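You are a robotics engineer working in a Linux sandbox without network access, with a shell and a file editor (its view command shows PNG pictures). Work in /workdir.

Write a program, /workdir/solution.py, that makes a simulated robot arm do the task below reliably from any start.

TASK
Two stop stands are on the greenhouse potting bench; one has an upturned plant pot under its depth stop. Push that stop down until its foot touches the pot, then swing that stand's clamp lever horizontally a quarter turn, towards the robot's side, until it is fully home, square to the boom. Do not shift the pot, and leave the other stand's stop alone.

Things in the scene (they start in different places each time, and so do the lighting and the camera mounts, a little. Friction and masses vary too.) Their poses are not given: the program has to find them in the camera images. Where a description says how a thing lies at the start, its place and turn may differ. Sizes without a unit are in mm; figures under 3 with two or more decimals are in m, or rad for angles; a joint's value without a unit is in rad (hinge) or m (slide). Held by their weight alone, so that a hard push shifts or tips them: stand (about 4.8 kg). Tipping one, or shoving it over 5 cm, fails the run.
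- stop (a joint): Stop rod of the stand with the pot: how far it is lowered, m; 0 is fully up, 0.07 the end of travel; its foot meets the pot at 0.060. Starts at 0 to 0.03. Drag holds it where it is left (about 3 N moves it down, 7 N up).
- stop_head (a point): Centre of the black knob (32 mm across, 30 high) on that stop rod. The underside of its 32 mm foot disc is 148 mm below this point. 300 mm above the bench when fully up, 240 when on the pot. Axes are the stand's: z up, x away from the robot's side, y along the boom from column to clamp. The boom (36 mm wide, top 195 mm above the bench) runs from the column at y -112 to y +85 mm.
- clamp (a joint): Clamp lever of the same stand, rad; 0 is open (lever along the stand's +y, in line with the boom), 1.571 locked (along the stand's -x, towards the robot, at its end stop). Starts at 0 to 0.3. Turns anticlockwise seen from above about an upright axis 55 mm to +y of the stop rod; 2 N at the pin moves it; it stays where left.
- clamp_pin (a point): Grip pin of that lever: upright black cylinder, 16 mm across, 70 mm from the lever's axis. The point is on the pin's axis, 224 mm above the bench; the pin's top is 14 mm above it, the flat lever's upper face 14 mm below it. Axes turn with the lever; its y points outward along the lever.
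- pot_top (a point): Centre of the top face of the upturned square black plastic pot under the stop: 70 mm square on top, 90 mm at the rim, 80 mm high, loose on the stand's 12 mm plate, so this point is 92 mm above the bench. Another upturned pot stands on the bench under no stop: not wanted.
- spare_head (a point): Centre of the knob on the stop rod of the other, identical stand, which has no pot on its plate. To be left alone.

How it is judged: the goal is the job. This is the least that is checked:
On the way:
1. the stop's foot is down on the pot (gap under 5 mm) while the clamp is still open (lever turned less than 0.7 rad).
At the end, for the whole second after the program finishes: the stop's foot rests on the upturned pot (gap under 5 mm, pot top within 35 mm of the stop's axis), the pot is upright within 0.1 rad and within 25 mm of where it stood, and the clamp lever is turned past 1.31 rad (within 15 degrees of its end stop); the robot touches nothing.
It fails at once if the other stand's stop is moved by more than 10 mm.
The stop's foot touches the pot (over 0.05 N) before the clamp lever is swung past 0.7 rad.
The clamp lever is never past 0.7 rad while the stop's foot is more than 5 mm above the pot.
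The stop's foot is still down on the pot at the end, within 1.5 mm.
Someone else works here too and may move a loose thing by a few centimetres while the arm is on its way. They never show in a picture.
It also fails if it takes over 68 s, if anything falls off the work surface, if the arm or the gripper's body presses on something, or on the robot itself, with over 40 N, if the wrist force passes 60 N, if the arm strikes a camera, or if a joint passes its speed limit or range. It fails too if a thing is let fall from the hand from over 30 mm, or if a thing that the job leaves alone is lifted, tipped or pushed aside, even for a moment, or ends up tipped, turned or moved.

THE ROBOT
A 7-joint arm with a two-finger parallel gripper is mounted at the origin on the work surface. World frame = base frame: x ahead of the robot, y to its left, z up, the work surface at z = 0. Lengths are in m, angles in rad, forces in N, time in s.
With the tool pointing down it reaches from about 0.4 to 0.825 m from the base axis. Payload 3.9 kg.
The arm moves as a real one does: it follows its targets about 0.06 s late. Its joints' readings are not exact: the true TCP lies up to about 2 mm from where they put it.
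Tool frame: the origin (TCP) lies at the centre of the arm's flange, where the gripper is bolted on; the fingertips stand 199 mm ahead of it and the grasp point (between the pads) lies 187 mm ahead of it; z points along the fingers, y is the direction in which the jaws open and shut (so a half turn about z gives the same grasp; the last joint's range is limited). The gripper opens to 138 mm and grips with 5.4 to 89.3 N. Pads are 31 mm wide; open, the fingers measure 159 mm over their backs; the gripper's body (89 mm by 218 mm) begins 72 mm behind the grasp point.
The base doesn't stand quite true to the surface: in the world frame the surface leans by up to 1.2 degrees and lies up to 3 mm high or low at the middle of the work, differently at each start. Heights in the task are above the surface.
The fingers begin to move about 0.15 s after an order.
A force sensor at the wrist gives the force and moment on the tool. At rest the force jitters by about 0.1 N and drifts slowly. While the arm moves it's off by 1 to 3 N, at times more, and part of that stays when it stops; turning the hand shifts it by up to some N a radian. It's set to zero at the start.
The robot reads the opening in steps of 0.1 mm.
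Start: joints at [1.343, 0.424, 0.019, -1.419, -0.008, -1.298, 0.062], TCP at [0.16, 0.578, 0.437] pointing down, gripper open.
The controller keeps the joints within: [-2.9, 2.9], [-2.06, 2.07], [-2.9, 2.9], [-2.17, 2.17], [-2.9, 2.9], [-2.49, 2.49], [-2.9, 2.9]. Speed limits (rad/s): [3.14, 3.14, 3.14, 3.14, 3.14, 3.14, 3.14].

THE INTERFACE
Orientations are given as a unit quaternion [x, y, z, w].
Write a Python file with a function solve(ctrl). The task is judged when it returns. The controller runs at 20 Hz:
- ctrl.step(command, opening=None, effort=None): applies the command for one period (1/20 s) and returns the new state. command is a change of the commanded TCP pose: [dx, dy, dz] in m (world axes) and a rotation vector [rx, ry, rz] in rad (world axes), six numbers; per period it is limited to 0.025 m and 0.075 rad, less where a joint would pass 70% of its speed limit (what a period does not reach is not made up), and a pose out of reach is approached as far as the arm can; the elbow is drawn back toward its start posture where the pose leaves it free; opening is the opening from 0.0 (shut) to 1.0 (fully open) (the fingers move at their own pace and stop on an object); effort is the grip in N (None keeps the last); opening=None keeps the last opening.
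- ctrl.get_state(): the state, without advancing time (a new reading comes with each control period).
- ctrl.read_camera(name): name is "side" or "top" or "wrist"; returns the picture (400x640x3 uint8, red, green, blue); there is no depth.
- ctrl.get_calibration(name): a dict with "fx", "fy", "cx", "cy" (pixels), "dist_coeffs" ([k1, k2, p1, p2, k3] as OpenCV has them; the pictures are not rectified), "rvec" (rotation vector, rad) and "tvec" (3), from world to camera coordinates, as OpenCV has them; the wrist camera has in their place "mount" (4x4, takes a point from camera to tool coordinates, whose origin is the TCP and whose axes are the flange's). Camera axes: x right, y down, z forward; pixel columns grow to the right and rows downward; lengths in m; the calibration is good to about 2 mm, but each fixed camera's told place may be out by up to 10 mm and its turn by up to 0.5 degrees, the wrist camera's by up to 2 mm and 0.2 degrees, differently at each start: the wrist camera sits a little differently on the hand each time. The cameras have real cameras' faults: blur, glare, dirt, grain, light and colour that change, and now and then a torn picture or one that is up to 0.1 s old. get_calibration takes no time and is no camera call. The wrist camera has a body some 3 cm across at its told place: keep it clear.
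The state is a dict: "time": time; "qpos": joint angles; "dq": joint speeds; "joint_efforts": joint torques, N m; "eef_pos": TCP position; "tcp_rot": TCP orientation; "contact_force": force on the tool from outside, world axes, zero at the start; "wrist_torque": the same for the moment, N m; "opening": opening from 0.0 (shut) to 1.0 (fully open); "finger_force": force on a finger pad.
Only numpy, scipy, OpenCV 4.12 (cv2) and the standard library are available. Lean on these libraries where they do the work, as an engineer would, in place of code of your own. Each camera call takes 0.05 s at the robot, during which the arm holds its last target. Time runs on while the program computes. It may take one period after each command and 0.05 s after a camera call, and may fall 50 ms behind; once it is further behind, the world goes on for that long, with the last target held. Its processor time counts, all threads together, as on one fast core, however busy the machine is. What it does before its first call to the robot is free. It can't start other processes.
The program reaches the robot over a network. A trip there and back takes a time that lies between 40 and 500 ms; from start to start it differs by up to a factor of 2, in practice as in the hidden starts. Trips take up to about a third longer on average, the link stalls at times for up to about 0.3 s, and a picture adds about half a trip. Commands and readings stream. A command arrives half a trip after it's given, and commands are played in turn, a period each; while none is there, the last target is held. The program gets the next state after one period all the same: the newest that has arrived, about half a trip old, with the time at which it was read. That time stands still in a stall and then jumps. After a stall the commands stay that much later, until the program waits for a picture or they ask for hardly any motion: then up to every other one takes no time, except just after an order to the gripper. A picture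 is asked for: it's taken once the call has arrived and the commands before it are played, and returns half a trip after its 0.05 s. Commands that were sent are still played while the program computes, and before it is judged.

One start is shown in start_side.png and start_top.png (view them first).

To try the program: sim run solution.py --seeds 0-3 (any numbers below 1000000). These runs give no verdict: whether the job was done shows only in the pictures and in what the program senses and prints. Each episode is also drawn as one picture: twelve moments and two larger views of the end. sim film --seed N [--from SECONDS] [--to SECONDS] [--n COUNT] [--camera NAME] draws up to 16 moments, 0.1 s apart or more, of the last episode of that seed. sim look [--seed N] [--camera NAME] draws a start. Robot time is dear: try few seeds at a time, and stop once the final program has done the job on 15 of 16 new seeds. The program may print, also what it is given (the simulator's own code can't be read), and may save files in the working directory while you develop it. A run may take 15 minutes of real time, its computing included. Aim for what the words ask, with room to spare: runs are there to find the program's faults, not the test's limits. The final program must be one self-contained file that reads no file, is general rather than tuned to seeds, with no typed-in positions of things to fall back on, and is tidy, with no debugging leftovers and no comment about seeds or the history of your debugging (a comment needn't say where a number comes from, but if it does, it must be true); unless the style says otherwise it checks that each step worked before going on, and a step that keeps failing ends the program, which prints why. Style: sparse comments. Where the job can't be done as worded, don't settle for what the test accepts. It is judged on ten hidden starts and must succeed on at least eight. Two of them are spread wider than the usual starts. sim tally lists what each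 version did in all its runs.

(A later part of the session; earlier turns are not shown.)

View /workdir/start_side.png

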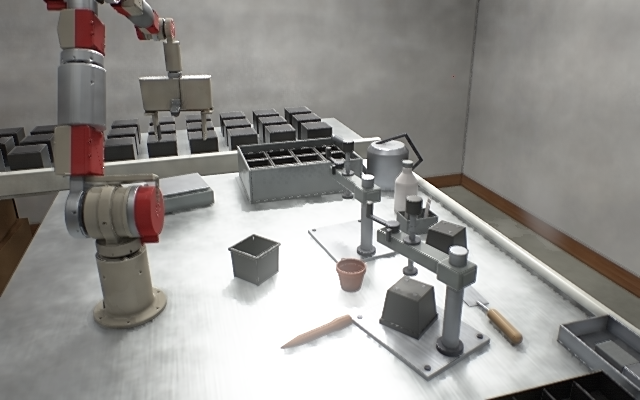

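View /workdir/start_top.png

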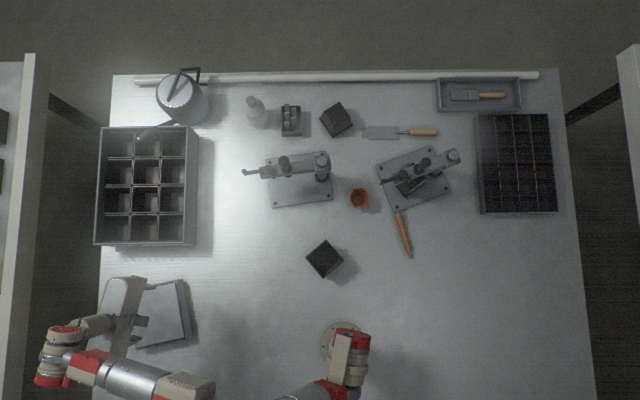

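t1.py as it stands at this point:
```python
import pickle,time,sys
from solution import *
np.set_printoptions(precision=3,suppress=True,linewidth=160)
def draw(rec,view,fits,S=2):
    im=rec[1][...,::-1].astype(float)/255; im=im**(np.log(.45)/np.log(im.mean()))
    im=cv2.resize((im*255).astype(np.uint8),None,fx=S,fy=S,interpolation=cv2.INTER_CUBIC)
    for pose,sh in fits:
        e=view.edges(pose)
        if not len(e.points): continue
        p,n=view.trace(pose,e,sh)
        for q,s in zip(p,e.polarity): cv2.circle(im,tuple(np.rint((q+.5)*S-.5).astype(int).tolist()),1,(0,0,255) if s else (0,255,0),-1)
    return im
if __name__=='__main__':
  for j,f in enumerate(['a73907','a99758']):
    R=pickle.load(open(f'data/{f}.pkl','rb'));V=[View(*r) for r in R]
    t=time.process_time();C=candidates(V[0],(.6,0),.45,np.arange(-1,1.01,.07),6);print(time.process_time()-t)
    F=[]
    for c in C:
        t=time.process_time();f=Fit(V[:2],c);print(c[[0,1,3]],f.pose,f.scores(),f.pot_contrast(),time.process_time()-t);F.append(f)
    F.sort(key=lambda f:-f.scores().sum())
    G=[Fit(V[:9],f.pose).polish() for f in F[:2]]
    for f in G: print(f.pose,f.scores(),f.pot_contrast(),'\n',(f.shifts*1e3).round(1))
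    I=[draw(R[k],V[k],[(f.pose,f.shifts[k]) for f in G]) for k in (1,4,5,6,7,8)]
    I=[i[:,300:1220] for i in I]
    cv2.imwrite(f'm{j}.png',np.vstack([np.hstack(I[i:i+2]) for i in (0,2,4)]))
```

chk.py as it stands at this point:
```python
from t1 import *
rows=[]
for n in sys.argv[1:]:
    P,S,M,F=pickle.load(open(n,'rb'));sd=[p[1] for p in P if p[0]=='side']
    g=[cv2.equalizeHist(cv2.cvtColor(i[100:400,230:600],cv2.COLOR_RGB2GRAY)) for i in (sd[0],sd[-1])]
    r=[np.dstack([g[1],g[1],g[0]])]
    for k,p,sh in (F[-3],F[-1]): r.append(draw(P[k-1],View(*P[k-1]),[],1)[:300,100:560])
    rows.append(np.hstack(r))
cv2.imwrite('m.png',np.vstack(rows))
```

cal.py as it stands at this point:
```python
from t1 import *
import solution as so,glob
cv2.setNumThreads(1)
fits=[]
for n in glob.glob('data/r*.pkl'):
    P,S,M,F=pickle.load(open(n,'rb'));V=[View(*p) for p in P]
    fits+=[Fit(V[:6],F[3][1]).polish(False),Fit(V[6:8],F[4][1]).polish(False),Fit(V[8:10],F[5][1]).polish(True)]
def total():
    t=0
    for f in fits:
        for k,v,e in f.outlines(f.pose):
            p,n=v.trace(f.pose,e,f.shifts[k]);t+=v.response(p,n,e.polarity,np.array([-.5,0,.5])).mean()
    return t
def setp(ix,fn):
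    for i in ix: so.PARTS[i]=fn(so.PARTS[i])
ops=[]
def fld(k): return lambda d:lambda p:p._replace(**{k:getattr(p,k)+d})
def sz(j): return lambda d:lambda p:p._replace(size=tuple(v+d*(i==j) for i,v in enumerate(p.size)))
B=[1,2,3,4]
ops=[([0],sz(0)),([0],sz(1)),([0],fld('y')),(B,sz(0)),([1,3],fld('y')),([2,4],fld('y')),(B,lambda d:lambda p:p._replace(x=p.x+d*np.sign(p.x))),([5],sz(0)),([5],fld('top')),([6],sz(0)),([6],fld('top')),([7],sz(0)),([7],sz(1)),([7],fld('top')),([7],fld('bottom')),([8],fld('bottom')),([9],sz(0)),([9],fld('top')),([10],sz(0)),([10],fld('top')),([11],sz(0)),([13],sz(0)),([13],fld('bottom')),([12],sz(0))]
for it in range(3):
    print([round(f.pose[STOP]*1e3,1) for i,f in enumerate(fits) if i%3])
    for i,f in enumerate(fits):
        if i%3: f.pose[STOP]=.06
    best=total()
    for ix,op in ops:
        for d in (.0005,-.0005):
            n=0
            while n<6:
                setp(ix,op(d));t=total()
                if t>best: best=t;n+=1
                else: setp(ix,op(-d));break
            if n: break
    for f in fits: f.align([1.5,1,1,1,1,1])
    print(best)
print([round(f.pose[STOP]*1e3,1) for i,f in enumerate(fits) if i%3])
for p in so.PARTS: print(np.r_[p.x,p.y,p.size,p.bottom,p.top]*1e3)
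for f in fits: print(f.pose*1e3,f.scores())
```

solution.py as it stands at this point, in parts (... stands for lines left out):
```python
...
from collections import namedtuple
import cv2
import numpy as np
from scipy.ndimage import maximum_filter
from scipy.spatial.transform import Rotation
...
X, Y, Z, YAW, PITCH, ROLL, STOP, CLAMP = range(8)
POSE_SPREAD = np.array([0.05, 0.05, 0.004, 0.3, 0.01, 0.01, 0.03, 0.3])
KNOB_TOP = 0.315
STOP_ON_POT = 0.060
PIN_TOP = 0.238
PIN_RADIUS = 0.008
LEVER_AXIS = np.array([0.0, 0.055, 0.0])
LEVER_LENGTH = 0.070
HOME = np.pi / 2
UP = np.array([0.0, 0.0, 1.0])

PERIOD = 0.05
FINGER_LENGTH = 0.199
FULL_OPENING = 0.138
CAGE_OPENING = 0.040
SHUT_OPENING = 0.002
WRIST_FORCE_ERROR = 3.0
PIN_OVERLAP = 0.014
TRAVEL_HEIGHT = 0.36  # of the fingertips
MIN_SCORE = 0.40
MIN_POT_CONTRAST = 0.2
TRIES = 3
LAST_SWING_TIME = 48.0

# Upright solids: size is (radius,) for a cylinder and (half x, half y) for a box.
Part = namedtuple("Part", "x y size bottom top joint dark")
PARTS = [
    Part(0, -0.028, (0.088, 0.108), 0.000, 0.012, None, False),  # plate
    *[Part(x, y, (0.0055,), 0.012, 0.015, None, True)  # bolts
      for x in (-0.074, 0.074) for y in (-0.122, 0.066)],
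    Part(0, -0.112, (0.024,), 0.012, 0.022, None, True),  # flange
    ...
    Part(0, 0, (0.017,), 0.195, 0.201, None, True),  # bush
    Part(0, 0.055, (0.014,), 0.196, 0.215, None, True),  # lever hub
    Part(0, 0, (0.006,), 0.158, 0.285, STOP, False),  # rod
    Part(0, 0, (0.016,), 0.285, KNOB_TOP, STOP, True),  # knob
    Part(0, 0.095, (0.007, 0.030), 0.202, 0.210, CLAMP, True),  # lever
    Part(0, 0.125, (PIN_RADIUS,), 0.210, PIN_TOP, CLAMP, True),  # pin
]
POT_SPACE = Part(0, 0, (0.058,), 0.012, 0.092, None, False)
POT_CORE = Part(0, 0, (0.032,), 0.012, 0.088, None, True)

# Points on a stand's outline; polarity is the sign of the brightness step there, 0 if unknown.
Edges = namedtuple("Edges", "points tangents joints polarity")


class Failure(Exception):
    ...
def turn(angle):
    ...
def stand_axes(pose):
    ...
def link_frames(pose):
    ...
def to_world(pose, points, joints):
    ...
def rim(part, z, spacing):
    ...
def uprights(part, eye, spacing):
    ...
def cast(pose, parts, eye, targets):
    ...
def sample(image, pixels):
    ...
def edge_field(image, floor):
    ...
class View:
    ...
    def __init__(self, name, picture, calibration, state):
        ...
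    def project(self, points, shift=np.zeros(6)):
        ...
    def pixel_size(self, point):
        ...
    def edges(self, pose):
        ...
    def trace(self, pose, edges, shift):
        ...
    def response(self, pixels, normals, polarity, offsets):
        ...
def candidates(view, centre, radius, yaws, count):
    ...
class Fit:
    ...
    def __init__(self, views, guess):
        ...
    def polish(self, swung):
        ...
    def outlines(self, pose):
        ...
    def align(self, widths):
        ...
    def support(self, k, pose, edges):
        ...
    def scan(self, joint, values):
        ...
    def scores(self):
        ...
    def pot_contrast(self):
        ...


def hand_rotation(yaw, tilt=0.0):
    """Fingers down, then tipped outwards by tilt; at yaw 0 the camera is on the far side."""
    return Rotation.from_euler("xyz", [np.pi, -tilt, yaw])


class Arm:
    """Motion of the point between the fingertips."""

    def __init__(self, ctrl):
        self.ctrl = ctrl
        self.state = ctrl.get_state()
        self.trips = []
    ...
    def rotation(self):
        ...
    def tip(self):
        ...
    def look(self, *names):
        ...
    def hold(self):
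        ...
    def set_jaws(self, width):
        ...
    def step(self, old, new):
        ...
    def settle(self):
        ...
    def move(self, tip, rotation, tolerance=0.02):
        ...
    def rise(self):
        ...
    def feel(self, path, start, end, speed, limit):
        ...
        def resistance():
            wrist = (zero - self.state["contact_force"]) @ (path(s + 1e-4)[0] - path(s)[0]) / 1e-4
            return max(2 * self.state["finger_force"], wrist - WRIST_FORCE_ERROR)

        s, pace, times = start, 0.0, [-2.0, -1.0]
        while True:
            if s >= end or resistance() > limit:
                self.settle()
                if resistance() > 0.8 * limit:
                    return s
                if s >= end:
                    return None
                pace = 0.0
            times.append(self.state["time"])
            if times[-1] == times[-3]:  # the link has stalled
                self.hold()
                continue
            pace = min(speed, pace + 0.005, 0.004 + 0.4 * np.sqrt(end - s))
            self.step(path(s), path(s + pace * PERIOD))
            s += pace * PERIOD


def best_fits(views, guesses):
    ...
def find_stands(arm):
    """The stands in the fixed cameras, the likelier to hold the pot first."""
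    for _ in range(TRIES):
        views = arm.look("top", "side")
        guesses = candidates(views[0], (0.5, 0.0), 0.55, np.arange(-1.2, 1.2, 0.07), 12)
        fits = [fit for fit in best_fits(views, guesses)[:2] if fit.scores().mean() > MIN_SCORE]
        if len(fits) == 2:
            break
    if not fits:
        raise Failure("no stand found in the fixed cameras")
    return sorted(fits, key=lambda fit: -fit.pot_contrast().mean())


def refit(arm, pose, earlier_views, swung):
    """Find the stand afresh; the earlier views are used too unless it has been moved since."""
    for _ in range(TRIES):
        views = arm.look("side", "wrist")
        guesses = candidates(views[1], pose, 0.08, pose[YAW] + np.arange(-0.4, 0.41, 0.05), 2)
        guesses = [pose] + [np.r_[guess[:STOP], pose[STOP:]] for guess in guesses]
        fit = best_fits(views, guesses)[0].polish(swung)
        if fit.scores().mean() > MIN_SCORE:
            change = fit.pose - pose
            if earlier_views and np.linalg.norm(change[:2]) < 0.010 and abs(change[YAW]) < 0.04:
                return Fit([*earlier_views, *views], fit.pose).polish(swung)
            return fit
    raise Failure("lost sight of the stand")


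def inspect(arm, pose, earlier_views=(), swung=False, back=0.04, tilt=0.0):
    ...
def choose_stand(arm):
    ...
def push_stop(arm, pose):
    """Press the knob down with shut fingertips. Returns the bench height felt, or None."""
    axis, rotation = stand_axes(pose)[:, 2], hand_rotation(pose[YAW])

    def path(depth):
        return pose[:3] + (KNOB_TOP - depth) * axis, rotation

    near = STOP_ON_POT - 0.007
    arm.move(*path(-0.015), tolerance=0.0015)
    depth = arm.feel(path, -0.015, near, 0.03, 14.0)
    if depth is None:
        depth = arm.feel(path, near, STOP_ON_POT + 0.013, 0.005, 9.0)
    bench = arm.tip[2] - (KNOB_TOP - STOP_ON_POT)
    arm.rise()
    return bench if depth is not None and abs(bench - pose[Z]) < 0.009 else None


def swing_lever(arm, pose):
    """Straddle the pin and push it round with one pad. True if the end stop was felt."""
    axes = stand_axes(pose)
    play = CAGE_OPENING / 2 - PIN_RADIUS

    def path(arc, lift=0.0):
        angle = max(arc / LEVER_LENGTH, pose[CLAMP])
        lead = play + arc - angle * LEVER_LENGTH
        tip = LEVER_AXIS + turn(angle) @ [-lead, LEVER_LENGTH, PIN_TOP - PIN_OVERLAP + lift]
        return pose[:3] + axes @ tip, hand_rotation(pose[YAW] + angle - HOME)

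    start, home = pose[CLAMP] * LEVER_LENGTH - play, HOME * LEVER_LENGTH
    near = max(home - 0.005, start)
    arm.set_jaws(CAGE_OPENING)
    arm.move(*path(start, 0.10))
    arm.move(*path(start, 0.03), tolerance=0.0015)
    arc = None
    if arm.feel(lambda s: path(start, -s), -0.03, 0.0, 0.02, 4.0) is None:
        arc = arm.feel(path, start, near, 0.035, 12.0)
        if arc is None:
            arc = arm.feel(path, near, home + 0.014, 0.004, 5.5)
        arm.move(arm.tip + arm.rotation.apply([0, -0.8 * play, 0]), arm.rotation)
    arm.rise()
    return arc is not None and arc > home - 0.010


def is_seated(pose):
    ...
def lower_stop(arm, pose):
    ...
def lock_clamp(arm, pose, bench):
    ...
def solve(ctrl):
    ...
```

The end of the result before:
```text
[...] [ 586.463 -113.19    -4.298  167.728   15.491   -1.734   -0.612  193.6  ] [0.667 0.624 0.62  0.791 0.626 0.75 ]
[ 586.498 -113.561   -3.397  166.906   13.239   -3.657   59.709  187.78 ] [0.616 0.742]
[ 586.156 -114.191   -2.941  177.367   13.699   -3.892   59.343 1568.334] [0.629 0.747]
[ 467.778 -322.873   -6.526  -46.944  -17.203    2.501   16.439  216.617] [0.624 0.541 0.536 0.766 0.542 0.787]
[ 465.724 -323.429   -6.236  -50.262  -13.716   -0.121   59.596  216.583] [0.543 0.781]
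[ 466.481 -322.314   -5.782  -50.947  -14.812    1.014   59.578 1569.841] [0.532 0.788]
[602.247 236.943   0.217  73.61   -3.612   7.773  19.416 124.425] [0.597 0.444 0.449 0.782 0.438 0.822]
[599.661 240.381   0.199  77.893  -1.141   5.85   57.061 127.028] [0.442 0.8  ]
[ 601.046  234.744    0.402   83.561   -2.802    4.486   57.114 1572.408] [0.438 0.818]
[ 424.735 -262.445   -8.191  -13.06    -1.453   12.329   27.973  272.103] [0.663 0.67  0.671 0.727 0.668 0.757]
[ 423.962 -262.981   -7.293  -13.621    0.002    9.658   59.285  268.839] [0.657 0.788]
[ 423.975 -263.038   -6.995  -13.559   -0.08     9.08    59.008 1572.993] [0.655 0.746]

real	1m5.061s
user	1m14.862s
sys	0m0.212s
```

```bash
cd /workdir; python3 - <<'E'
s=open('solution.py').read()
def rep(a,b):
    global s
    assert a in s,a
    s=s.replace(a,b)
a=s.index("PARTS = [");b=s.index("POT_SPACE =")
s=s[:a]+'''PARTS = [
    Part(0, -0.028, (0.0875, 0.1085), 0.000, 0.012, None, False),  # plate
    *[Part(x, y, (0.0065,), 0.012, 0.015, None, True)  # bolts
      for x in (-0.075, 0.075) for y in (-0.124, 0.0655)],
    Part(0, -0.112, (0.0255,), 0.012, 0.025, None, True),  # flange
    Part(0, -0.112, (0.0155,), 0.025, 0.2235, None, False),  # column
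    Part(0, -0.112, (0.0255, 0.0245), 0.163, 0.198, None, False),  # boom holder
    Part(0, -0.001, (0.018, 0.086), 0.1685, 0.195, None, False),  # boom
    Part(0, 0, (0.017,), 0.195, 0.2015, None, True),  # bush
    Part(0, 0.055, (0.015,), 0.196, 0.215, None, True),  # lever hub
    Part(0, 0, (0.0055,), 0.158, 0.285, STOP, False),  # rod
    Part(0, 0, (0.0153,), 0.285, KNOB_TOP, STOP, True),  # knob
    Part(0, 0.095, (0.006, 0.030), 0.204, 0.210, CLAMP, True),  # lever
    Part(0, 0.125, (PIN_RADIUS,), 0.210, PIN_TOP, CLAMP, True),  # pin
]
'''+s[b:]
rep("# Upright solids: size is","# Upright solids as the cameras see them: size is")
rep("(radius,) for a cylinder and (half x, half y) for a box.","(radius,) or (half x, half y).")
a=s.index("class Arm:");b=s.index("    def feel(")
s=s[:a]+'''class Arm:
    """Motion of the point between the fingertips."""

    def __init__(self, ctrl):
        self.ctrl = ctrl
        self.state = ctrl.get_state()
        self.target = self.tip, self.rotation
        self.trips = []

    @property
    def rotation(self):
        return Rotation.from_quat(self.state["tcp_rot"])

    @property
    def tip(self):
        return self.state["eef_pos"] + self.rotation.apply(FINGER_LENGTH * UP)

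    def look(self, *names):
        shots = []
        for name in names:
            for _ in range(TRIES):
                time, tip = self.state["time"], self.tip
                picture = self.ctrl.read_camera(name)
                self.state = self.ctrl.get_state()
                if name != "wrist" or np.linalg.norm(self.tip - tip) < 0.0015:
                    break
            if shots:  # back-to-back pictures time the network
                self.trips.append((self.state["time"] - time - PERIOD) / 1.5)
            shots.append((name, picture, self.ctrl.get_calibration(name), self.state))
        return [View(*shot) for shot in shots]

    def hold(self):
        self.state = self.ctrl.step(np.zeros(6))

    def set_jaws(self, width):
        self.state = self.ctrl.step(np.zeros(6), width / FULL_OPENING, JAW_FORCE)

    def step(self, tip, rotation):
        old_tip, old_rotation = self.target
        shift = tip - old_tip - FINGER_LENGTH * (rotation.apply(UP) - old_rotation.apply(UP))
        self.state = self.ctrl.step(np.r_[shift, (rotation * old_rotation.inv()).as_rotvec()])
        self.target = tip, rotation

    def settle(self):
        """Wait until the commands sent have been played and the arm is still."""
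        played = self.state["time"] + 1.3 * np.median(self.trips) + 0.1
        still = 0
        while still < 2 and self.state["time"] < played + 0.8:
            self.hold()
            at_rest = self.state["time"] > played and abs(self.state["dq"]).max() < 0.03
            still = still + 1 if at_rest else 0

    def trim(self):
        """Take up the controller's drift, but only in part, as the joints also hunt at rest."""
        self.target = blend(self.target, (self.tip, self.rotation), 0.5)

    def move(self, tip, rotation, tolerance=0.025):
        for _ in range(TRIES):
            start = self.target
            length = max(np.linalg.norm(tip - start[0]), 0.35 * (rotation * start[1].inv()).magnitude())
            for u in np.linspace(0, 1, int((0.4 + length / 0.3) / PERIOD))[1:]:
                self.step(*blend(start, (tip, rotation), u * u * (3 - 2 * u)))
            self.settle()
            self.trim()
            error = np.linalg.norm(self.tip - tip)
            if error < tolerance:
                return
        if error > tolerance + 0.006:
            raise Failure(f"the arm stays {1000 * error:.0f} mm from {tip.round(3)}")

    def rise(self):
        tip, rotation = self.target
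        self.move(np.r_[tip[:2], TRAVEL_HEIGHT], rotation)

'''+s[b:]
rep('''class Arm:''','''def blend(start, end, share):
    twist = (end[1] * start[1].inv()).as_rotvec()
    return start[0] + share * (end[0] - start[0]), Rotation.from_rotvec(share * twist) * start[1]


class Arm:''')
rep('''            self.step(path(s), path(s + pace * PERIOD))
            s += pace * PERIOD
''','''            s += pace * PERIOD
            self.step(*path(s))
''')
rep("WRIST_FORCE_ERROR = 3.0\n","JAW_FORCE = 30.0\nWRIST_FORCE_ERROR = 3.0\n")
rep("tolerance=0.0015","tolerance=0.004")
rep('''        arc = arm.feel(path, start, near''','''        arm.trim()
        arc = arm.feel(path, start, near''')
rep("home + 0.014","home + 0.018")
rep('''        arm.move(arm.tip + arm.rotation.apply([0, -0.8 * play, 0]), arm.rotation)
''','''        tip, rotation = arm.target
        arm.move(tip + rotation.apply([0, -play, 0]), rotation)
''')
rep("MIN_SCORE = 0.40\n","MIN_FAR_SCORE = 0.33\nMIN_NEAR_SCORE = 0.42\n")
rep("[:2] if fit.scores().mean() > MIN_SCORE","[:2] if fit.scores().mean() > MIN_FAR_SCORE")
rep("> MIN_SCORE","> MIN_NEAR_SCORE")
open('solution.py','w').write(s)
E
cat > t3.py <<'E'
from t1 import *
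import glob
rng=np.random.default_rng(0)
for n in glob.glob('data/r*.pkl'):
    P,S,M,F=pickle.load(open(n,'rb'));out=[]
    for k,p,sh in F[2:4]:
        V=[View(*[q for q in P[:k] if q[0]==c][-1]) for c in('side','wrist')]
        class A:
            def look(s,*a): return V
        for t in range(4):
            q=p.copy();a=rng.uniform(0,6.3);q[:2]+=rng.uniform(.02,.06)*np.r_[np.cos(a),np.sin(a)];q[YAW]+=rng.uniform(-.3,.3)
            out.append(np.linalg.norm(refit(A(),q,(),False).pose[:3]-p[:3])*1e3)
    print(n,np.round(out,1))
E
python3 t3.py
cat solution.py wrap.py > dbg.py; (sim run dbg.py --seeds 2; sim run dbg.py --seeds 0; sim run dbg.py --seeds 6-7) | tee log; python3 chk.py $(grep -o 'data/r.*pkl' log)
```

View /workdir/m.png

```text
data/r88618.pkl [2.3 2.3 2.3 2.3 1.4 1.4 1.4 1.4]
data/r99758.pkl [0.8 0.8 0.8 0.8 1.1 1.1 1.1 1.1]
data/r82951.pkl [1.3 1.3 1.3 1.3 1.  1.  1.  1. ]
data/r59500.pkl [0.7 0.7 0.7 0.7 0.8 0.8 0.8 0.8]
data/r78084.pkl [2.3 2.3 2.3 2.3 0.5 0.5 0.5 0.5]
seed 2: ran (37.83 s, 2.48 s of it while the program computed)
  peaks (forces smoothed over 0.04 s; joint_speed as a share of its limit): {'wrist_N': 12.63, 'joint_speed': 0.37}
  printed:
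    stand 1.3 [0.6109 0.2472 0.0016 0.0931 0.003  0.0049 0.0234 0.1117] [0.62 0.47] [1.06 1.31]
    stand 1.3 [ 0.5513 -0.1772  0.0012 -0.2895 -0.003   0.0088  0.0182  0.2814] [0.6  0.66] [-0.01  0.05]
    fit 6.1 [ 0.6022  0.2365  0.0001  0.0728 -0.0022  0.0103  0.0212  0.1299] [0.45 0.79] [1.26 0.74]
    fit 8.9 [ 0.6016  0.2367  0.0001  0.073  -0.003   0.0077  0.0205  0.1255] [0.45 0.79 0.44 0.82] [1.27 0.76 1.27 0.61]
     feel 13.3 -0.0150..0.0530 None err [-1.  -0.9  0.1] F0 [-0.3 -0.1 -0.4] F1 [-0.4  0.4  1.9] max 3.6 q4,q7 [-1.24  0.36]
     feel 15.2 0.0530..0.0730 0.0603 err [-1.  -0.9  3.1] F0 [-0.5  0.5  2.6] F1 [-1.4  1.5 12.4] max 10.0 q4,q7 [-1.25  0.36]
    fit 18.1 [ 0.6017  0.2353  0.0002  0.0701 -0.0025  0.0042  0.059   0.1272] [0.44 0.8 ] [1.3  0.58]
     feel 24.7 -0.0300..0.0000 None err [-0.7  0.2 -0.5] F0 [-0.5  0.1 -0.3] F1 [-0.5  0.1 -0.5] max 0.6 q4,q7 [-1.17  1.99]
     feel 29.2 -0.0031..0.1050 None err [-1.3 -1.4  0.7] F0 [-0.5 -0.  -0.2] F1 [-0.2  0.7 -0. ] max 3.5 q4,q7 [-1.48  0.59]
     feel 31.8 0.1050..0.1280 0.1124 err [-1.2  2.9 -0. ] F0 [-0.6  0.6  0.2] F1 [-0.8  6.  -2.3] max 6.1 q4,q7 [-1.47  0.45]
    fit 36.5 [ 0.6004  0.2366  0.0001  0.0851 -0.0022  0.004   0.058   1.5714] [0.44 0.81] [1.27 0.53]
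    Done: stop seen 58.0 mm down, lever at 1.57 rad.
    data/r59500.pkl
seed 2 drawn, picture: /workdir/pics/film_9_2.png
1 run
seed 0: ran (39.44 s, 3.04 s of it while the program computed)
  peaks (forces smoothed over 0.04 s; joint_speed as a share of its limit): {'wrist_N': 12.91, 'joint_speed': 0.37}
  printed:
    stand 1.3 [ 0.5199  0.1027  0.0038 -0.2106  0.0116  0.0082  0.0108  0.1952] [0.62 0.58] [0.29 0.35]
    stand 1.3 [ 0.5657 -0.1994  0.0016  0.0767  0.0063  0.0073  0.0056  0.2703] [0.67 0.7 ] [0.07 0.12]
    fit 6.9 [ 0.519   0.1044  0.0001 -0.2183  0.004   0.0116  0.0004  0.216 ] [0.62 0.56 0.56 0.82] [0.29 0.35 0.34 1.05]
    fit 10.1 [ 0.5184  0.1051  0.001  -0.2196  0.0028  0.0104  0.0003  0.221 ] [0.63 0.56 0.56 0.82 0.57 0.79] [0.29 0.35 0.34 1.05 0.34 1.1 ]
     feel 14.7 -0.0150..0.0530 None err [-0.6 -0.9 -0.9] F0 [ 1.  -1.  -0.2] F1 [ 0.6 -1.   2.5] max 3.8 q4,q7 [-1.56  0.46]
     feel 16.3 0.0530..0.0730 0.0588 err [-0.6 -0.9  1.5] F0 [ 0.7 -1.   2.6] F1 [ 0.6 -0.6 12.7] max 10.1 q4,q7 [-1.57  0.46]
    fit 19.5 [ 0.5179  0.1049  0.0011 -0.222   0.0038  0.0076  0.0592  0.2228] [0.58 0.79] [0.42 1.13]
     feel 26.3 -0.0300..0.0000 None err [-0.1 -0.2 -1. ] F0 [-0.1 -1.7 -0.6] F1 [-0.1 -1.9 -0.3] max 1.0 q4,q7 [-1.5   2.03]
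     feel 31.0 0.0036..0.1050 None err [-1.3 -1.2  0.1] F0 [ 0.1 -1.9 -0.1] F1 [-0.2  1.1  1.1] max 4.4 q4,q7 [-1.74  0.71]
     feel 33.8 0.1050..0.1280 0.1134 err [ 0.2  3.3 -0.4] F0 [0.5 1.1 1.1] F1 [ 2.4  5.5 -3.6] max 7.3 q4,q7 [-1.73  0.57]
    fit 38.1 [ 0.5178  0.1027  0.0018 -0.2115  0.0015  0.0071  0.0596  1.5726] [0.59 0.78] [0.4  1.26]
    Done: stop seen 59.6 mm down, lever at 1.57 rad.
    data/r73907.pkl
seed 0 drawn, picture: /workdir/pics/film_10_0.png
1 run
seed 6: ran (38.52 s, 3.02 s of it while the program computed)
  peaks (forces smoothed over 0.04 s; joint_speed as a share of its limit): {'wrist_N': 18.88, 'joint_speed': 0.39}
  printed:
    stand 1.4 [0.4951 0.1832 0.0025 0.2345 0.0052 0.003  0.0391 0.243 ] [0.62 0.56] [0.82 0.45]
    stand 1.4 [ 0.596  -0.212   0.002  -0.0821  0.0085 -0.0035  0.023   0.0131] [0.63 0.64] [0.03 0.05]
    fit 6.7 [0.496  0.1781 0.0017 0.2296 0.0107 0.0038 0.0294 0.2442] [0.61 0.55 0.54 0.82] [0.81 0.45 0.56 0.98]
    fit 10.1 [0.4954 0.1781 0.0014 0.2271 0.011  0.0023 0.0292 0.2483] [0.61 0.55 0.54 0.82 0.52 0.76] [0.81 0.45 0.56 0.97 0.51 1.44]
     feel 14.9 -0.0150..0.0530 None err [-0.2 -0.9 -0.9] F0 [ 1.  -0.6  0.4] F1 [-0.4 -0.8  2.7] max 3.5 q4,q7 [-1.56  0.16]
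     feel 17.0 0.0530..0.0730 0.061 err [-0.2 -0.9  2.7] F0 [-0.6 -0.9  2.9] F1 [-3.5 -1.  17.1] max 14.5 q4,q7 [-1.57  0.17]
    fit 20.3 [ 0.4953  0.1774  0.0012  0.223   0.0106 -0.0005  0.0593  0.2523] [0.54 0.77] [0.51 1.15]
     feel 26.6 -0.0300..0.0000 None err [-0.5 -0.2 -0.7] F0 [ 0.3 -1.5 -0.1] F1 [ 0.1 -1.1 -0.2] max 0.7 q4,q7 [-1.6   1.72]
     feel 30.6 0.0057..0.1050 None err [-0.  -1.5  0.1] F0 [ 0.1 -1.2  0.1] F1 [ 1.5  1.1 -0.7] max 4.0 q4,q7 [-1.79  0.38]
     feel 32.9 0.1050..0.1280 0.112 err [-1.3  2.6 -0.4] F0 [ 1.4  1.4 -0.6] F1 [-4.1  5.3 -0.6] max 6.9 q4,q7 [-1.78  0.26]
    fit 37.2 [ 0.4957  0.1777  0.0013  0.2238  0.0094 -0.001   0.0585  1.5723] [0.55 0.78] [0.61 1.12]
    Done: stop seen 58.5 mm down, lever at 1.57 rad.
    data/r58559.pkl
seed 7: ran (38.41 s, 3.48 s of it while the program computed)
  peaks (forces smoothed over 0.04 s; joint_speed as a share of its limit): {'wrist_N': 11.63, 'joint_speed': 0.37}
  printed:
    stand 1.3 [ 0.5564 -0.2591  0.0018 -0.3104 -0.0018  0.0144  0.0154  0.1412] [0.59 0.61] [0.55 0.89]
    stand 1.3 [ 0.5517  0.2164  0.001   0.3587 -0.0065  0.0098  0.0257  0.3083] [0.65 0.52] [-0.1  -0.03]
    fit 7.8 [ 0.563  -0.2632 -0.0044 -0.329  -0.0069  0.0144  0.0135  0.1498] [0.58 0.61 0.61 0.76] [0.55 0.91 0.91 1.19]
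    fit 10.9 [ 0.5628 -0.2631 -0.0045 -0.3304 -0.0061  0.0131  0.0133  0.1455] [0.57 0.61 0.61 0.76 0.6  0.79] [0.56 0.91 0.91 1.2  0.9  1.24]
     feel 15.4 -0.0150..0.0530 None err [-1.   0.3  0.3] F0 [-0.3 -0.3 -1.7] F1 [-0.2  0.1  0.9] max 4.0 q4,q7 [-1.32 -0.06]
     feel 17.6 0.0530..0.0730 0.0615 err [-1.   0.3  3.6] F0 [-0.3  0.2  1.2] F1 [ 0.1  1.3 11.1] max 9.9 q4,q7 [-1.33 -0.05]
    fit 20.5 [ 0.5623 -0.2634 -0.0036 -0.3336 -0.003   0.0099  0.0587  0.1487] [0.6  0.78] [0.89 1.25]
     feel 26.5 -0.0300..0.0000 None err [-0.4 -0.  -2.1] F0 [-0.8 -0.2 -1.7] F1 [-0.8 -0.1 -1.7] max 0.9 q4,q7 [-1.41  1.57]
     feel 31.0 -0.0016..0.1050 None err [-1.9 -0.4 -0.5] F0 [-0.7 -0.1 -1.7] F1 [-0.4  0.5 -1.2] max 3.5 q4,q7 [-1.61  0.12]
     feel 33.4 0.1050..0.1280 0.1126 err [ 1.1  2.3 -0.9] F0 [-0.3  0.3 -1.3] F1 [ 1.6  5.9 -1.4] max 5.9 q4,q7 [-1.59 -0.01]
    fit 37.1 [ 0.562  -0.2641 -0.0031 -0.3353 -0.0031  0.01    0.06    1.5739] [0.59 0.78] [0.9  1.25]
    Done: stop seen 60.0 mm down, lever at 1.57 rad.
    data/r80847.pkl
seed 6 drawn, picture: /workdir/pics/film_12_6.png
seed 7 drawn, picture: /workdir/pics/film_12_7.png
2 run
```

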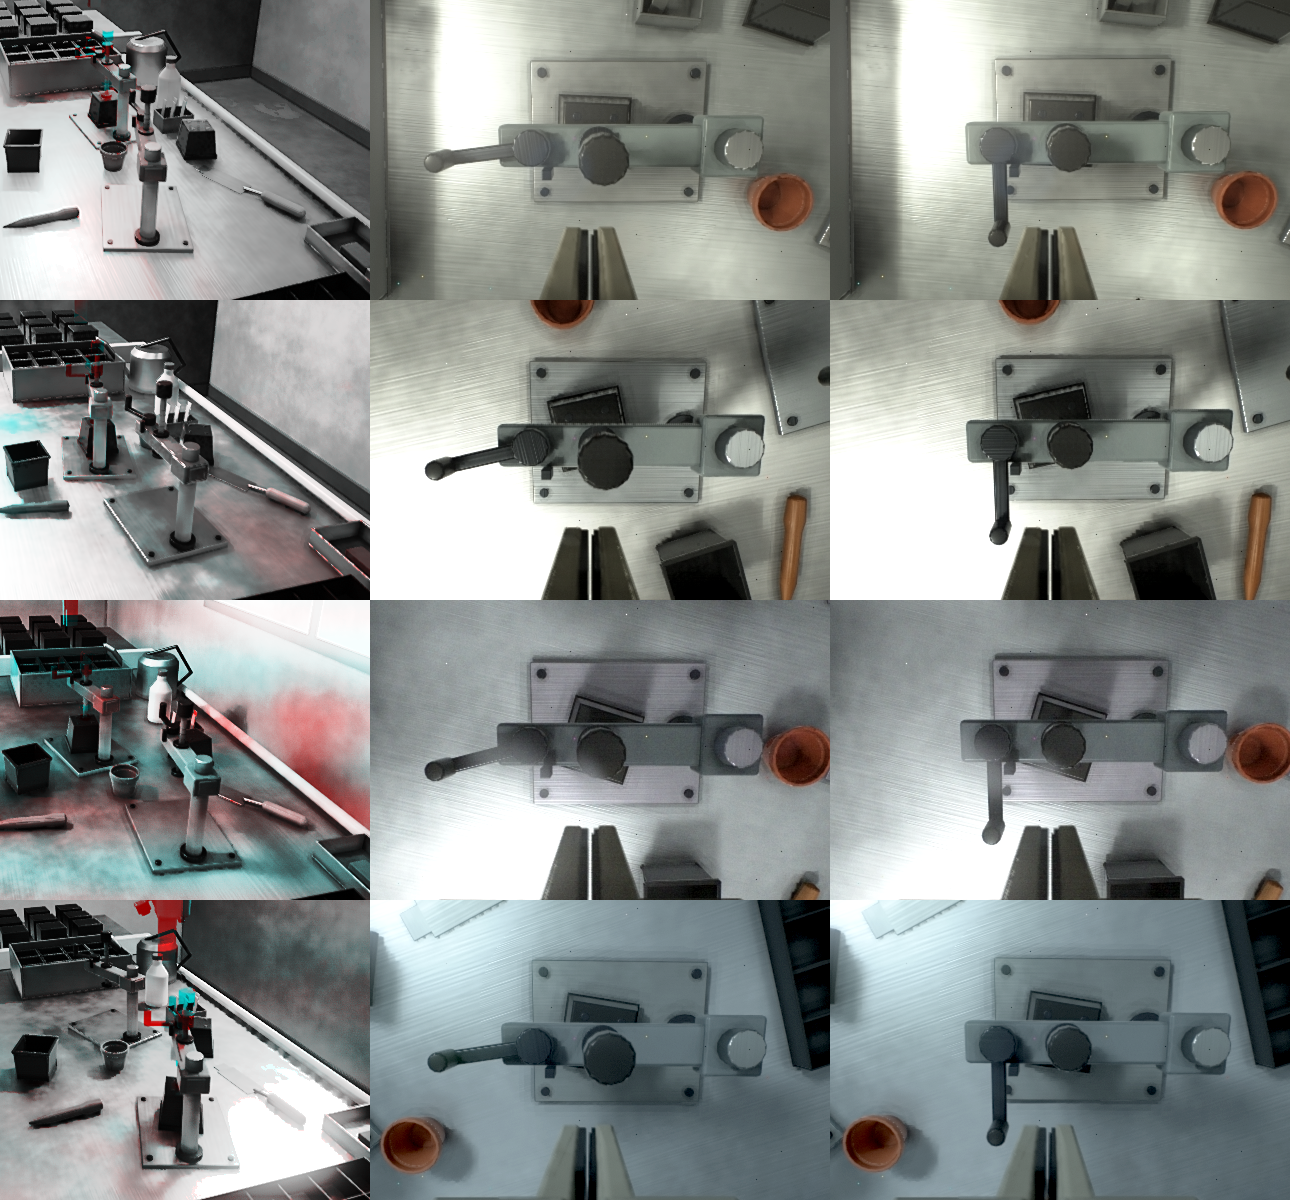

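```bash
cd /workdir; sed -n '1,35p;/    def feel/,$p' solution.py; awk 'length>105' solution.py; python3 -m pyflakes solution.py
```

```bash
cd /workdir; cat > mont.py <<'E'
import sys,cv2,numpy as np
R=[]
for f in sys.argv[1:]:
    i=cv2.imread(f);a=np.vstack([i[:225,:300],i[450:675,900:]]);R.append(np.hstack([a,i[675:]]))
cv2.imwrite('m.png',np.vstack(R))
E
sim run solution.py --seeds 100-103 | tee log; python3 mont.py $(grep -o '/workdir/pics.*png' log)
```

View /workdir/m.png

```text
"""Lower the depth stop onto the pot, then swing that stand's clamp lever home."""
from collections import namedtuple

import cv2
import numpy as np
from scipy.ndimage import maximum_filter
from scipy.spatial.transform import Rotation

# A stand's pose is a vector with these entries; its origin is on the bench under the stop rod.
X, Y, Z, YAW, PITCH, ROLL, STOP, CLAMP = range(8)
POSE_SPREAD = np.array([0.05, 0.05, 0.004, 0.3, 0.01, 0.01, 0.03, 0.3])

KNOB_TOP = 0.315
STOP_ON_POT = 0.060
PIN_TOP = 0.238
PIN_RADIUS = 0.008
LEVER_AXIS = np.array([0.0, 0.055, 0.0])
LEVER_LENGTH = 0.070
HOME = np.pi / 2
UP = np.array([0.0, 0.0, 1.0])

PERIOD = 0.05
FINGER_LENGTH = 0.199
FULL_OPENING = 0.138
CAGE_OPENING = 0.040
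SHUT_OPENING = 0.002
JAW_FORCE = 30.0
WRIST_FORCE_ERROR = 3.0
PIN_OVERLAP = 0.014
TRAVEL_HEIGHT = 0.36  # of the fingertips
MIN_FAR_SCORE = 0.33
MIN_NEAR_SCORE = 0.42
MIN_POT_CONTRAST = 0.2
TRIES = 3
LAST_SWING_TIME = 48.0
    def feel(self, path, start, end, speed, limit):
        """Follow path(s) until the resistance passes limit. Returns s there, or None."""
        forces = []
        for _ in range(3):
            self.hold()
            forces.append(self.state["contact_force"])
        zero = np.median(forces, 0)

        def resistance():
            wrist = (zero - self.state["contact_force"]) @ (path(s + 1e-4)[0] - path(s)[0]) / 1e-4
            return max(2 * self.state["finger_force"], wrist - WRIST_FORCE_ERROR)

        s, pace, times = start, 0.0, [-2.0, -1.0]
        while True:
            if s >= end or resistance() > limit:
                self.settle()
                if resistance() > 0.8 * limit:
                    return s
                if s >= end:
                    return None
                pace = 0.0
            times.append(self.state["time"])
            if times[-1] == times[-3]:  # the link has stalled
                self.hold()
                continue
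            pace = min(speed, pace + 0.005, 0.004 + 0.4 * np.sqrt(end - s))
            s += pace * PERIOD
            self.step(*path(s))


def best_fits(views, guesses):
    fits = sorted((Fit(views, guess) for guess in guesses), key=lambda fit: -fit.scores().mean())
    distinct = []
    for fit in fits:
        if all(np.linalg.norm(fit.pose[:2] - other.pose[:2]) > 0.16 for other in distinct):
            distinct.append(fit)
    return distinct


def find_stands(arm):
    """The stands in the fixed cameras, the likelier to hold the pot first."""
    for _ in range(TRIES):
        views = arm.look("top", "side")
        guesses = candidates(views[0], (0.5, 0.0), 0.55, np.arange(-1.2, 1.2, 0.07), 12)
        fits = [fit for fit in best_fits(views, guesses)[:2] if fit.scores().mean() > MIN_FAR_SCORE]
        if len(fits) == 2:
            break
    if not fits:
        raise Failure("no stand found in the fixed cameras")
    return sorted(fits, key=lambda fit: -fit.pot_contrast().mean())


def refit(arm, pose, earlier_views, swung):
    """Find the stand afresh; the earlier views are used too unless it has been moved since."""
    for _ in range(TRIES):
        views = arm.look("side", "wrist")
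        guesses = candidates(views[1], pose, 0.08, pose[YAW] + np.arange(-0.4, 0.41, 0.05), 2)
        guesses = [pose] + [np.r_[guess[:STOP], pose[STOP:]] for guess in guesses]
        fit = best_fits(views, guesses)[0].polish(swung)
        if fit.scores().mean() > MIN_NEAR_SCORE:
            change = fit.pose - pose
            if earlier_views and np.linalg.norm(change[:2]) < 0.010 and abs(change[YAW]) < 0.04:
                return Fit([*earlier_views, *views], fit.pose).polish(swung)
            return fit
    raise Failure("lost sight of the stand")


def inspect(arm, pose, earlier_views=(), swung=False, back=0.04, tilt=0.0):
    spot = pose[:3] + turn(pose[YAW]) @ [-back, 0.01, TRAVEL_HEIGHT]
    arm.set_jaws(SHUT_OPENING)
    arm.move(spot, hand_rotation(pose[YAW], tilt))
    return refit(arm, pose, earlier_views, swung)


def choose_stand(arm):
    stands = find_stands(arm)
    arm.set_jaws(SHUT_OPENING)
    arm.rise()
    for stand in stands:
        fit = inspect(arm, stand.pose, stand.views, back=0.14, tilt=0.3)
        if np.mean([stand.pot_contrast().mean(), fit.pot_contrast()[-1]]) > MIN_POT_CONTRAST:
            return inspect(arm, fit.pose, fit.views).pose
    raise Failure("no pot seen under either stop")


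def push_stop(arm, pose):
    """Press the knob down with shut fingertips. Returns the bench height felt, or None."""
    axis, rotation = stand_axes(pose)[:, 2], hand_rotation(pose[YAW])

    def path(depth):
        return pose[:3] + (KNOB_TOP - depth) * axis, rotation

    near = STOP_ON_POT - 0.007
    arm.move(*path(-0.015), tolerance=0.004)
    depth = arm.feel(path, -0.015, near, 0.03, 14.0)
    if depth is None:
        depth = arm.feel(path, near, STOP_ON_POT + 0.013, 0.005, 9.0)
    bench = arm.tip[2] - (KNOB_TOP - STOP_ON_POT)
    arm.rise()
    return bench if depth is not None and abs(bench - pose[Z]) < 0.009 else None


def swing_lever(arm, pose):
    """Straddle the pin and push it round with one pad. True if the end stop was felt."""
    axes = stand_axes(pose)
    play = CAGE_OPENING / 2 - PIN_RADIUS

    def path(arc, lift=0.0):
        angle = max(arc / LEVER_LENGTH, pose[CLAMP])
        lead = play + arc - angle * LEVER_LENGTH
        tip = LEVER_AXIS + turn(angle) @ [-lead, LEVER_LENGTH, PIN_TOP - PIN_OVERLAP + lift]
        return pose[:3] + axes @ tip, hand_rotation(pose[YAW] + angle - HOME)

    start, home = pose[CLAMP] * LEVER_LENGTH - play, HOME * LEVER_LENGTH
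    near = max(home - 0.005, start)
    arm.set_jaws(CAGE_OPENING)
    arm.move(*path(start, 0.10))
    arm.move(*path(start, 0.03), tolerance=0.004)
    arc = None
    if arm.feel(lambda s: path(start, -s), -0.03, 0.0, 0.02, 4.0) is None:
        arm.trim()
        arc = arm.feel(path, start, near, 0.035, 12.0)
        if arc is None:
            arc = arm.feel(path, near, home + 0.018, 0.004, 5.5)
        tip, rotation = arm.target
        arm.move(tip + rotation.apply([0, -play, 0]), rotation)
    arm.rise()
    return arc is not None and arc > home - 0.010


def is_seated(pose):
    return abs(pose[STOP] - STOP_ON_POT) < 0.008


def lower_stop(arm, pose):
    for _ in range(TRIES):
        bench = push_stop(arm, pose)
        pose = inspect(arm, pose).pose
        if bench is not None and is_seated(pose):
            return pose, bench
        print(f"The stop is not confirmed on the pot (seen {1000 * pose[STOP]:.0f} mm down).")
    raise Failure("the stop would not seat on the pot")


def lock_clamp(arm, pose, bench):
    for _ in range(TRIES):
        if arm.state["time"] > LAST_SWING_TIME:
            raise Failure("no time left to swing the lever")
        pose[Z] = bench
        felt = swing_lever(arm, pose)
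        pose = inspect(arm, pose, swung=True).pose
        if not is_seated(pose):
            raise Failure("the stop is no longer seen on the pot")
        if felt and pose[CLAMP] > HOME - 0.1:
            return pose
        print(f"The lever is not confirmed home (seen at {pose[CLAMP]:.2f} rad).")
    raise Failure("the lever would not go home")


def solve(ctrl):
    cv2.setNumThreads(1)
    arm = Arm(ctrl)
    try:
        pose, bench = lower_stop(arm, choose_stand(arm))
        pose = lock_clamp(arm, pose, bench)
        print(f"Done: stop seen {1000 * pose[STOP]:.1f} mm down, lever at {pose[CLAMP]:.2f} rad.")
    except Failure as reason:
        print(f"Giving up: {reason}.")
```

```text
seed 100: ran (55.93 s, 3.92 s of it while the program computed)
  peaks (forces smoothed over 0.04 s; joint_speed as a share of its limit): {'wrist_N': 14.35, 'joint_speed': 0.36}
  printed:
    The stop is not confirmed on the pot (seen 69 mm down).
    The stop is not confirmed on the pot (seen 68 mm down).
    Done: stop seen 61.1 mm down, lever at 1.57 rad.
seed 101: ran (37.63 s, 3.0 s of it while the program computed)
  peaks (forces smoothed over 0.04 s; joint_speed as a share of its limit): {'wrist_N': 14.72, 'joint_speed': 0.4}
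  printed:
    Done: stop seen 58.8 mm down, lever at 1.57 rad.
seed 102: ran (36.52 s, 3.31 s of it while the program computed)
  peaks (forces smoothed over 0.04 s; joint_speed as a share of its limit): {'wrist_N': 13.23, 'joint_speed': 0.37}
  printed:
    Done: stop seen 59.2 mm down, lever at 1.58 rad.
seed 103: ran (38.23 s, 2.81 s of it while the program computed)
  peaks (forces smoothed over 0.04 s; joint_speed as a share of its limit): {'wrist_N': 13.73, 'joint_speed': 0.38}
  printed:
    Done: stop seen 58.9 mm down, lever at 1.57 rad.
seed 100 drawn, picture: /workdir/pics/film_16_100.png
seed 101 drawn, picture: /workdir/pics/film_16_101.png
seed 102 drawn, picture: /workdir/pics/film_16_102.png
seed 103 drawn, picture: /workdir/pics/film_16_103.png
4 run
```

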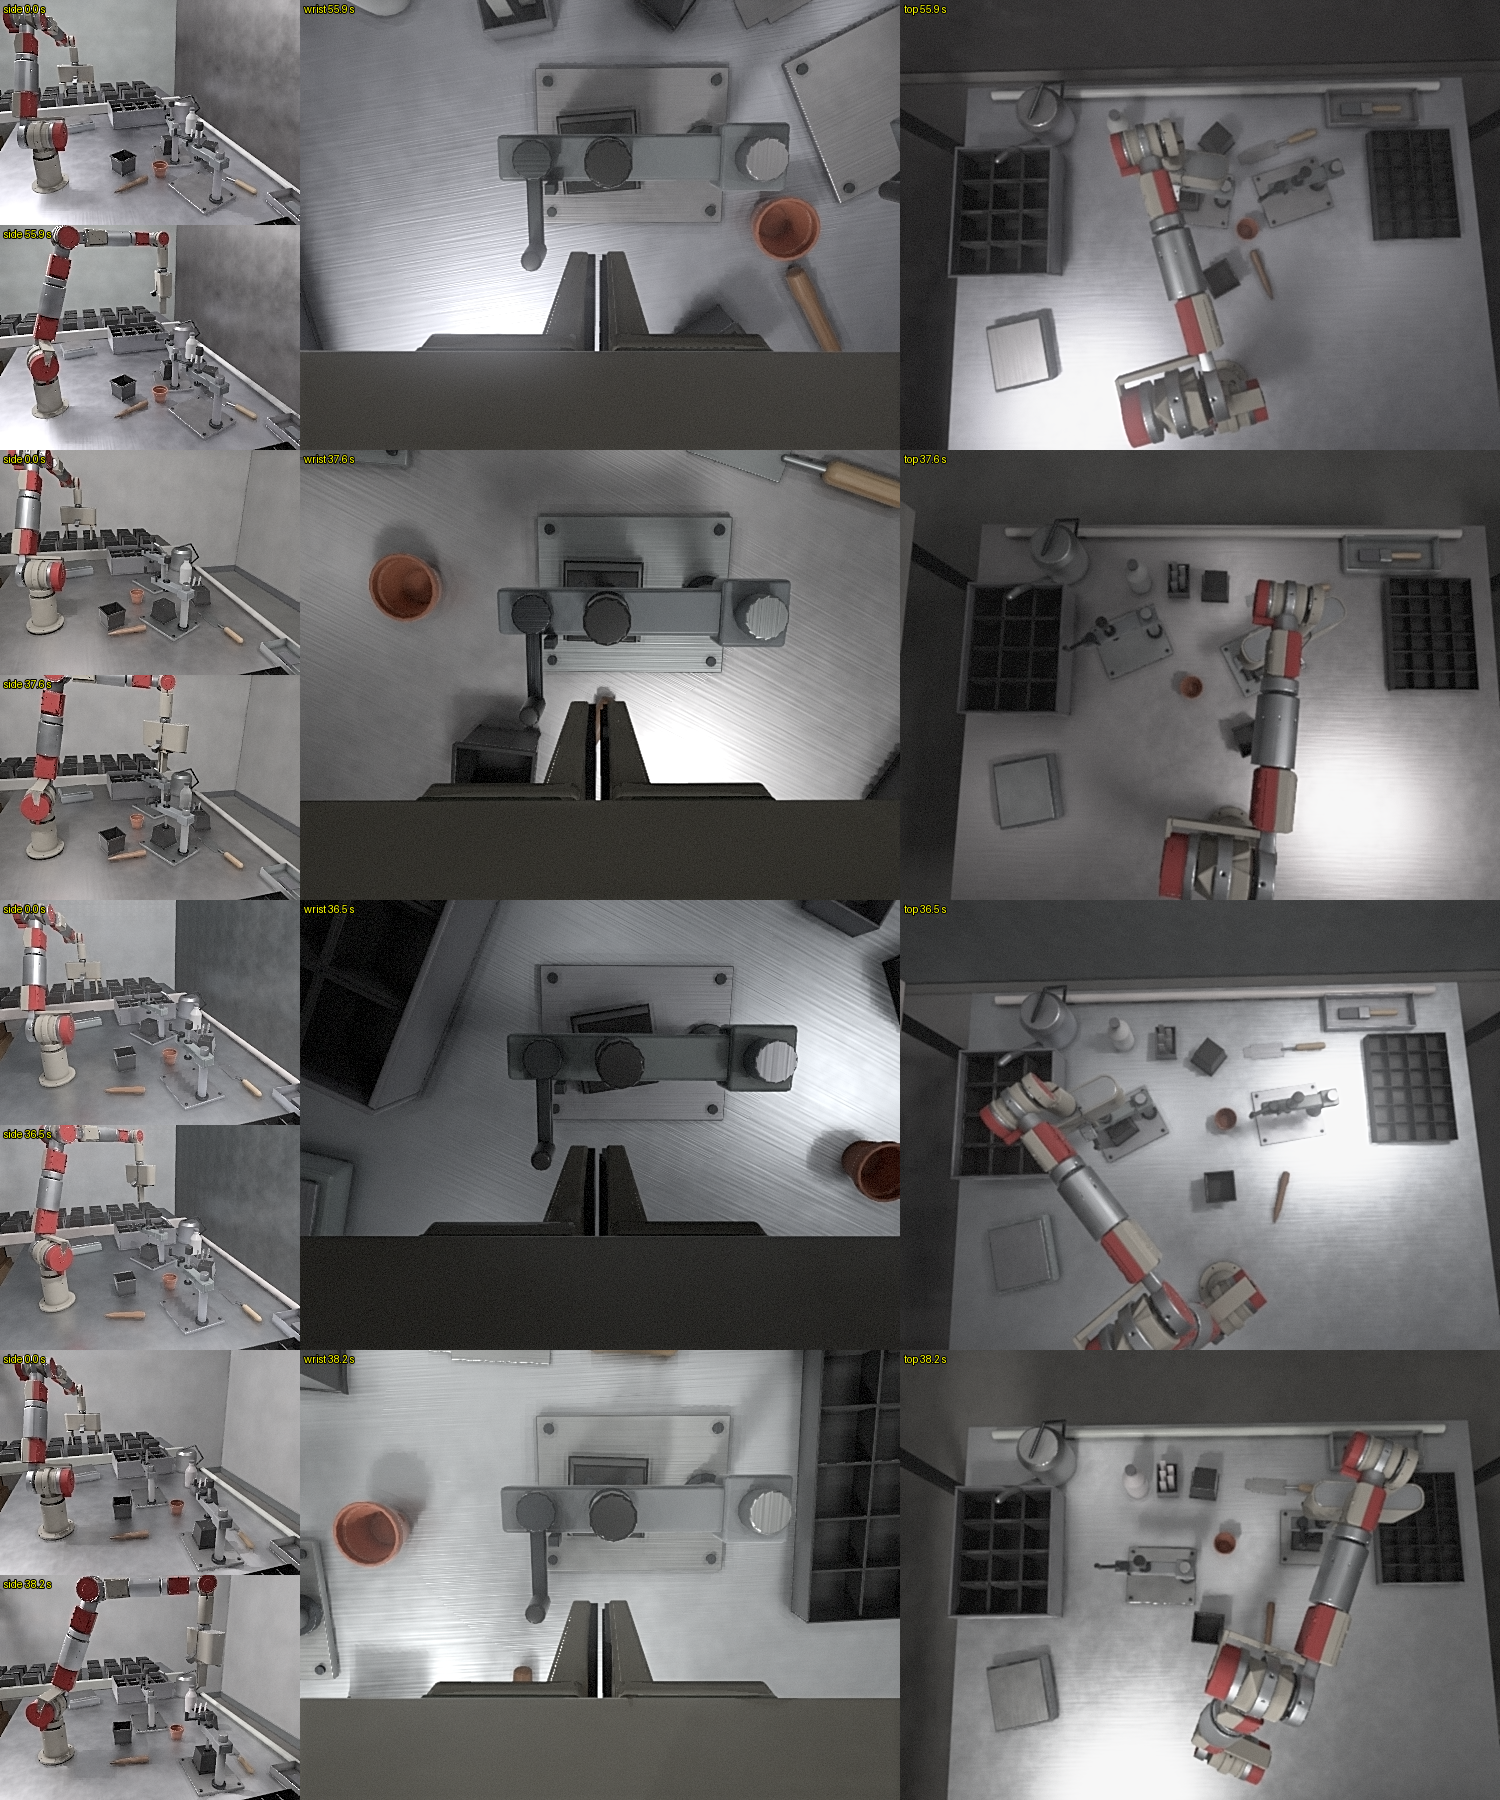

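```bash
cd /workdir; python3 - <<'E'
s=open('solution.py').read()
def rep(a,b):
    global s
    assert a in s,a
    s=s.replace(a,b)
rep('''LAST_SWING_TIME = 48.0
''','''LAST_SWING_TIME = 48.0

# Viewpoints: fingertip x and y in the stand's frame, and the hand's tilt.
FROM_FRONT = (-0.14, 0.01, 0.3)
FROM_ABOVE = (-0.04, 0.01, 0.0)
FROM_LEVER = (-0.055, 0.11, 0.0)  # oblique, so that the knob's height shows
''')
rep('''def inspect(arm, pose, earlier_views=(), swung=False, back=0.04, tilt=0.0):
    spot = pose[:3] + turn(pose[YAW]) @ [-back, 0.01, TRAVEL_HEIGHT]
''','''def inspect(arm, pose, viewpoint, earlier_views=(), swung=False):
    x, y, tilt = viewpoint
    spot = pose[:3] + turn(pose[YAW]) @ [x, y, TRAVEL_HEIGHT]
''')
rep("inspect(arm, stand.pose, stand.views, back=0.14, tilt=0.3)","inspect(arm, stand.pose, FROM_FRONT, stand.views)")
rep("inspect(arm, fit.pose, fit.views)","inspect(arm, fit.pose, FROM_ABOVE, fit.views)")
rep("inspect(arm, pose).pose","inspect(arm, pose, FROM_LEVER).pose")
rep("inspect(arm, pose, swung=True)","inspect(arm, pose, FROM_LEVER, swung=True)")
rep('''    arm.move(*path(-0.015), tolerance=0.004)
    depth = arm.feel(path, -0.015,''','''    arm.move(*path(-0.02), tolerance=0.004)
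    depth = arm.feel(path, -0.02,''')
open('solution.py','w').write(s)
E
cat solution.py wrap.py > dbg.py; sim run dbg.py --seeds 100 | tee log; python3 chk.py $(grep -o 'data/r.*pkl' log)
```

View /workdir/m.png

```text
seed 100: ran (36.42 s, 2.58 s of it while the program computed)
  peaks (forces smoothed over 0.04 s; joint_speed as a share of its limit): {'wrist_N': 14.34, 'joint_speed': 0.33}
  printed:
    stand 1.0 [ 0.5973  0.0903 -0.0005 -0.1766  0.0086 -0.0021  0.0166  0.2028] [0.63 0.52] [0.7 0.8]
    stand 1.0 [ 0.597  -0.2173 -0.0015  0.3017  0.0104 -0.0045  0.0148  0.3071] [0.69 0.64] [ 0.02 -0.04]
    fit 6.4 [ 0.6018  0.0949 -0.0048 -0.1806  0.0096 -0.0023  0.017   0.1846] [0.63 0.52 0.53 0.83] [0.7  0.8  0.71 1.21]
    fit 9.3 [ 0.601   0.0953 -0.0051 -0.1816  0.0101 -0.0052  0.0168  0.1859] [0.63 0.52 0.53 0.82 0.52 0.75] [0.7  0.8  0.71 1.21 0.68 1.59]
     feel 14.0 -0.0200..0.0530 None err [-0.4 -0.4 -0.8] F0 [ 0.2  0.2 -0. ] F1 [-0.   0.1  2.9] max 3.7 q4,q7 [-1.35  0.39]
     feel 15.4 0.0530..0.0730 0.0578 err [-0.3 -0.4  1.6] F0 [-0.1  0.2  2.8] F1 [-3.1  0.3 13.5] max 11.1 q4,q7 [-1.36  0.4 ]
    fit 18.2 [ 0.5996  0.0951 -0.0044 -0.1849  0.0088 -0.0092  0.0594  0.1862] [0.5  0.77] [0.66 1.13]
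     feel 24.6 -0.0300..0.0000 None err [-0.3 -0.4 -0.8] F0 [ 0.7  0.5 -0.2] F1 [ 0.6  0.5 -0.2] max 1.0 q4,q7 [-1.29  1.97]
     feel 28.9 0.0010..0.1050 None err [-2.1 -1.1 -0.2] F0 [ 0.7  0.7 -0.4] F1 [0.5 0.9 0.8] max 3.1 q4,q7 [-1.57  0.63]
     feel 31.1 0.1050..0.1280 0.1118 err [-0.3  1.9 -0.2] F0 [0.2 0.7 0.3] F1 [ 1.6  5.6 -3. ] max 6.5 q4,q7 [-1.56  0.51]
    fit 35.1 [ 0.5993  0.0952 -0.0046 -0.1806  0.0088 -0.0088  0.0593  1.5655] [0.5  0.79] [0.82 1.28]
    Done: stop seen 59.3 mm down, lever at 1.57 rad.
    data/r59924.pkl
seed 100 drawn, picture: /workdir/pics/film_17_100.png
1 run
```

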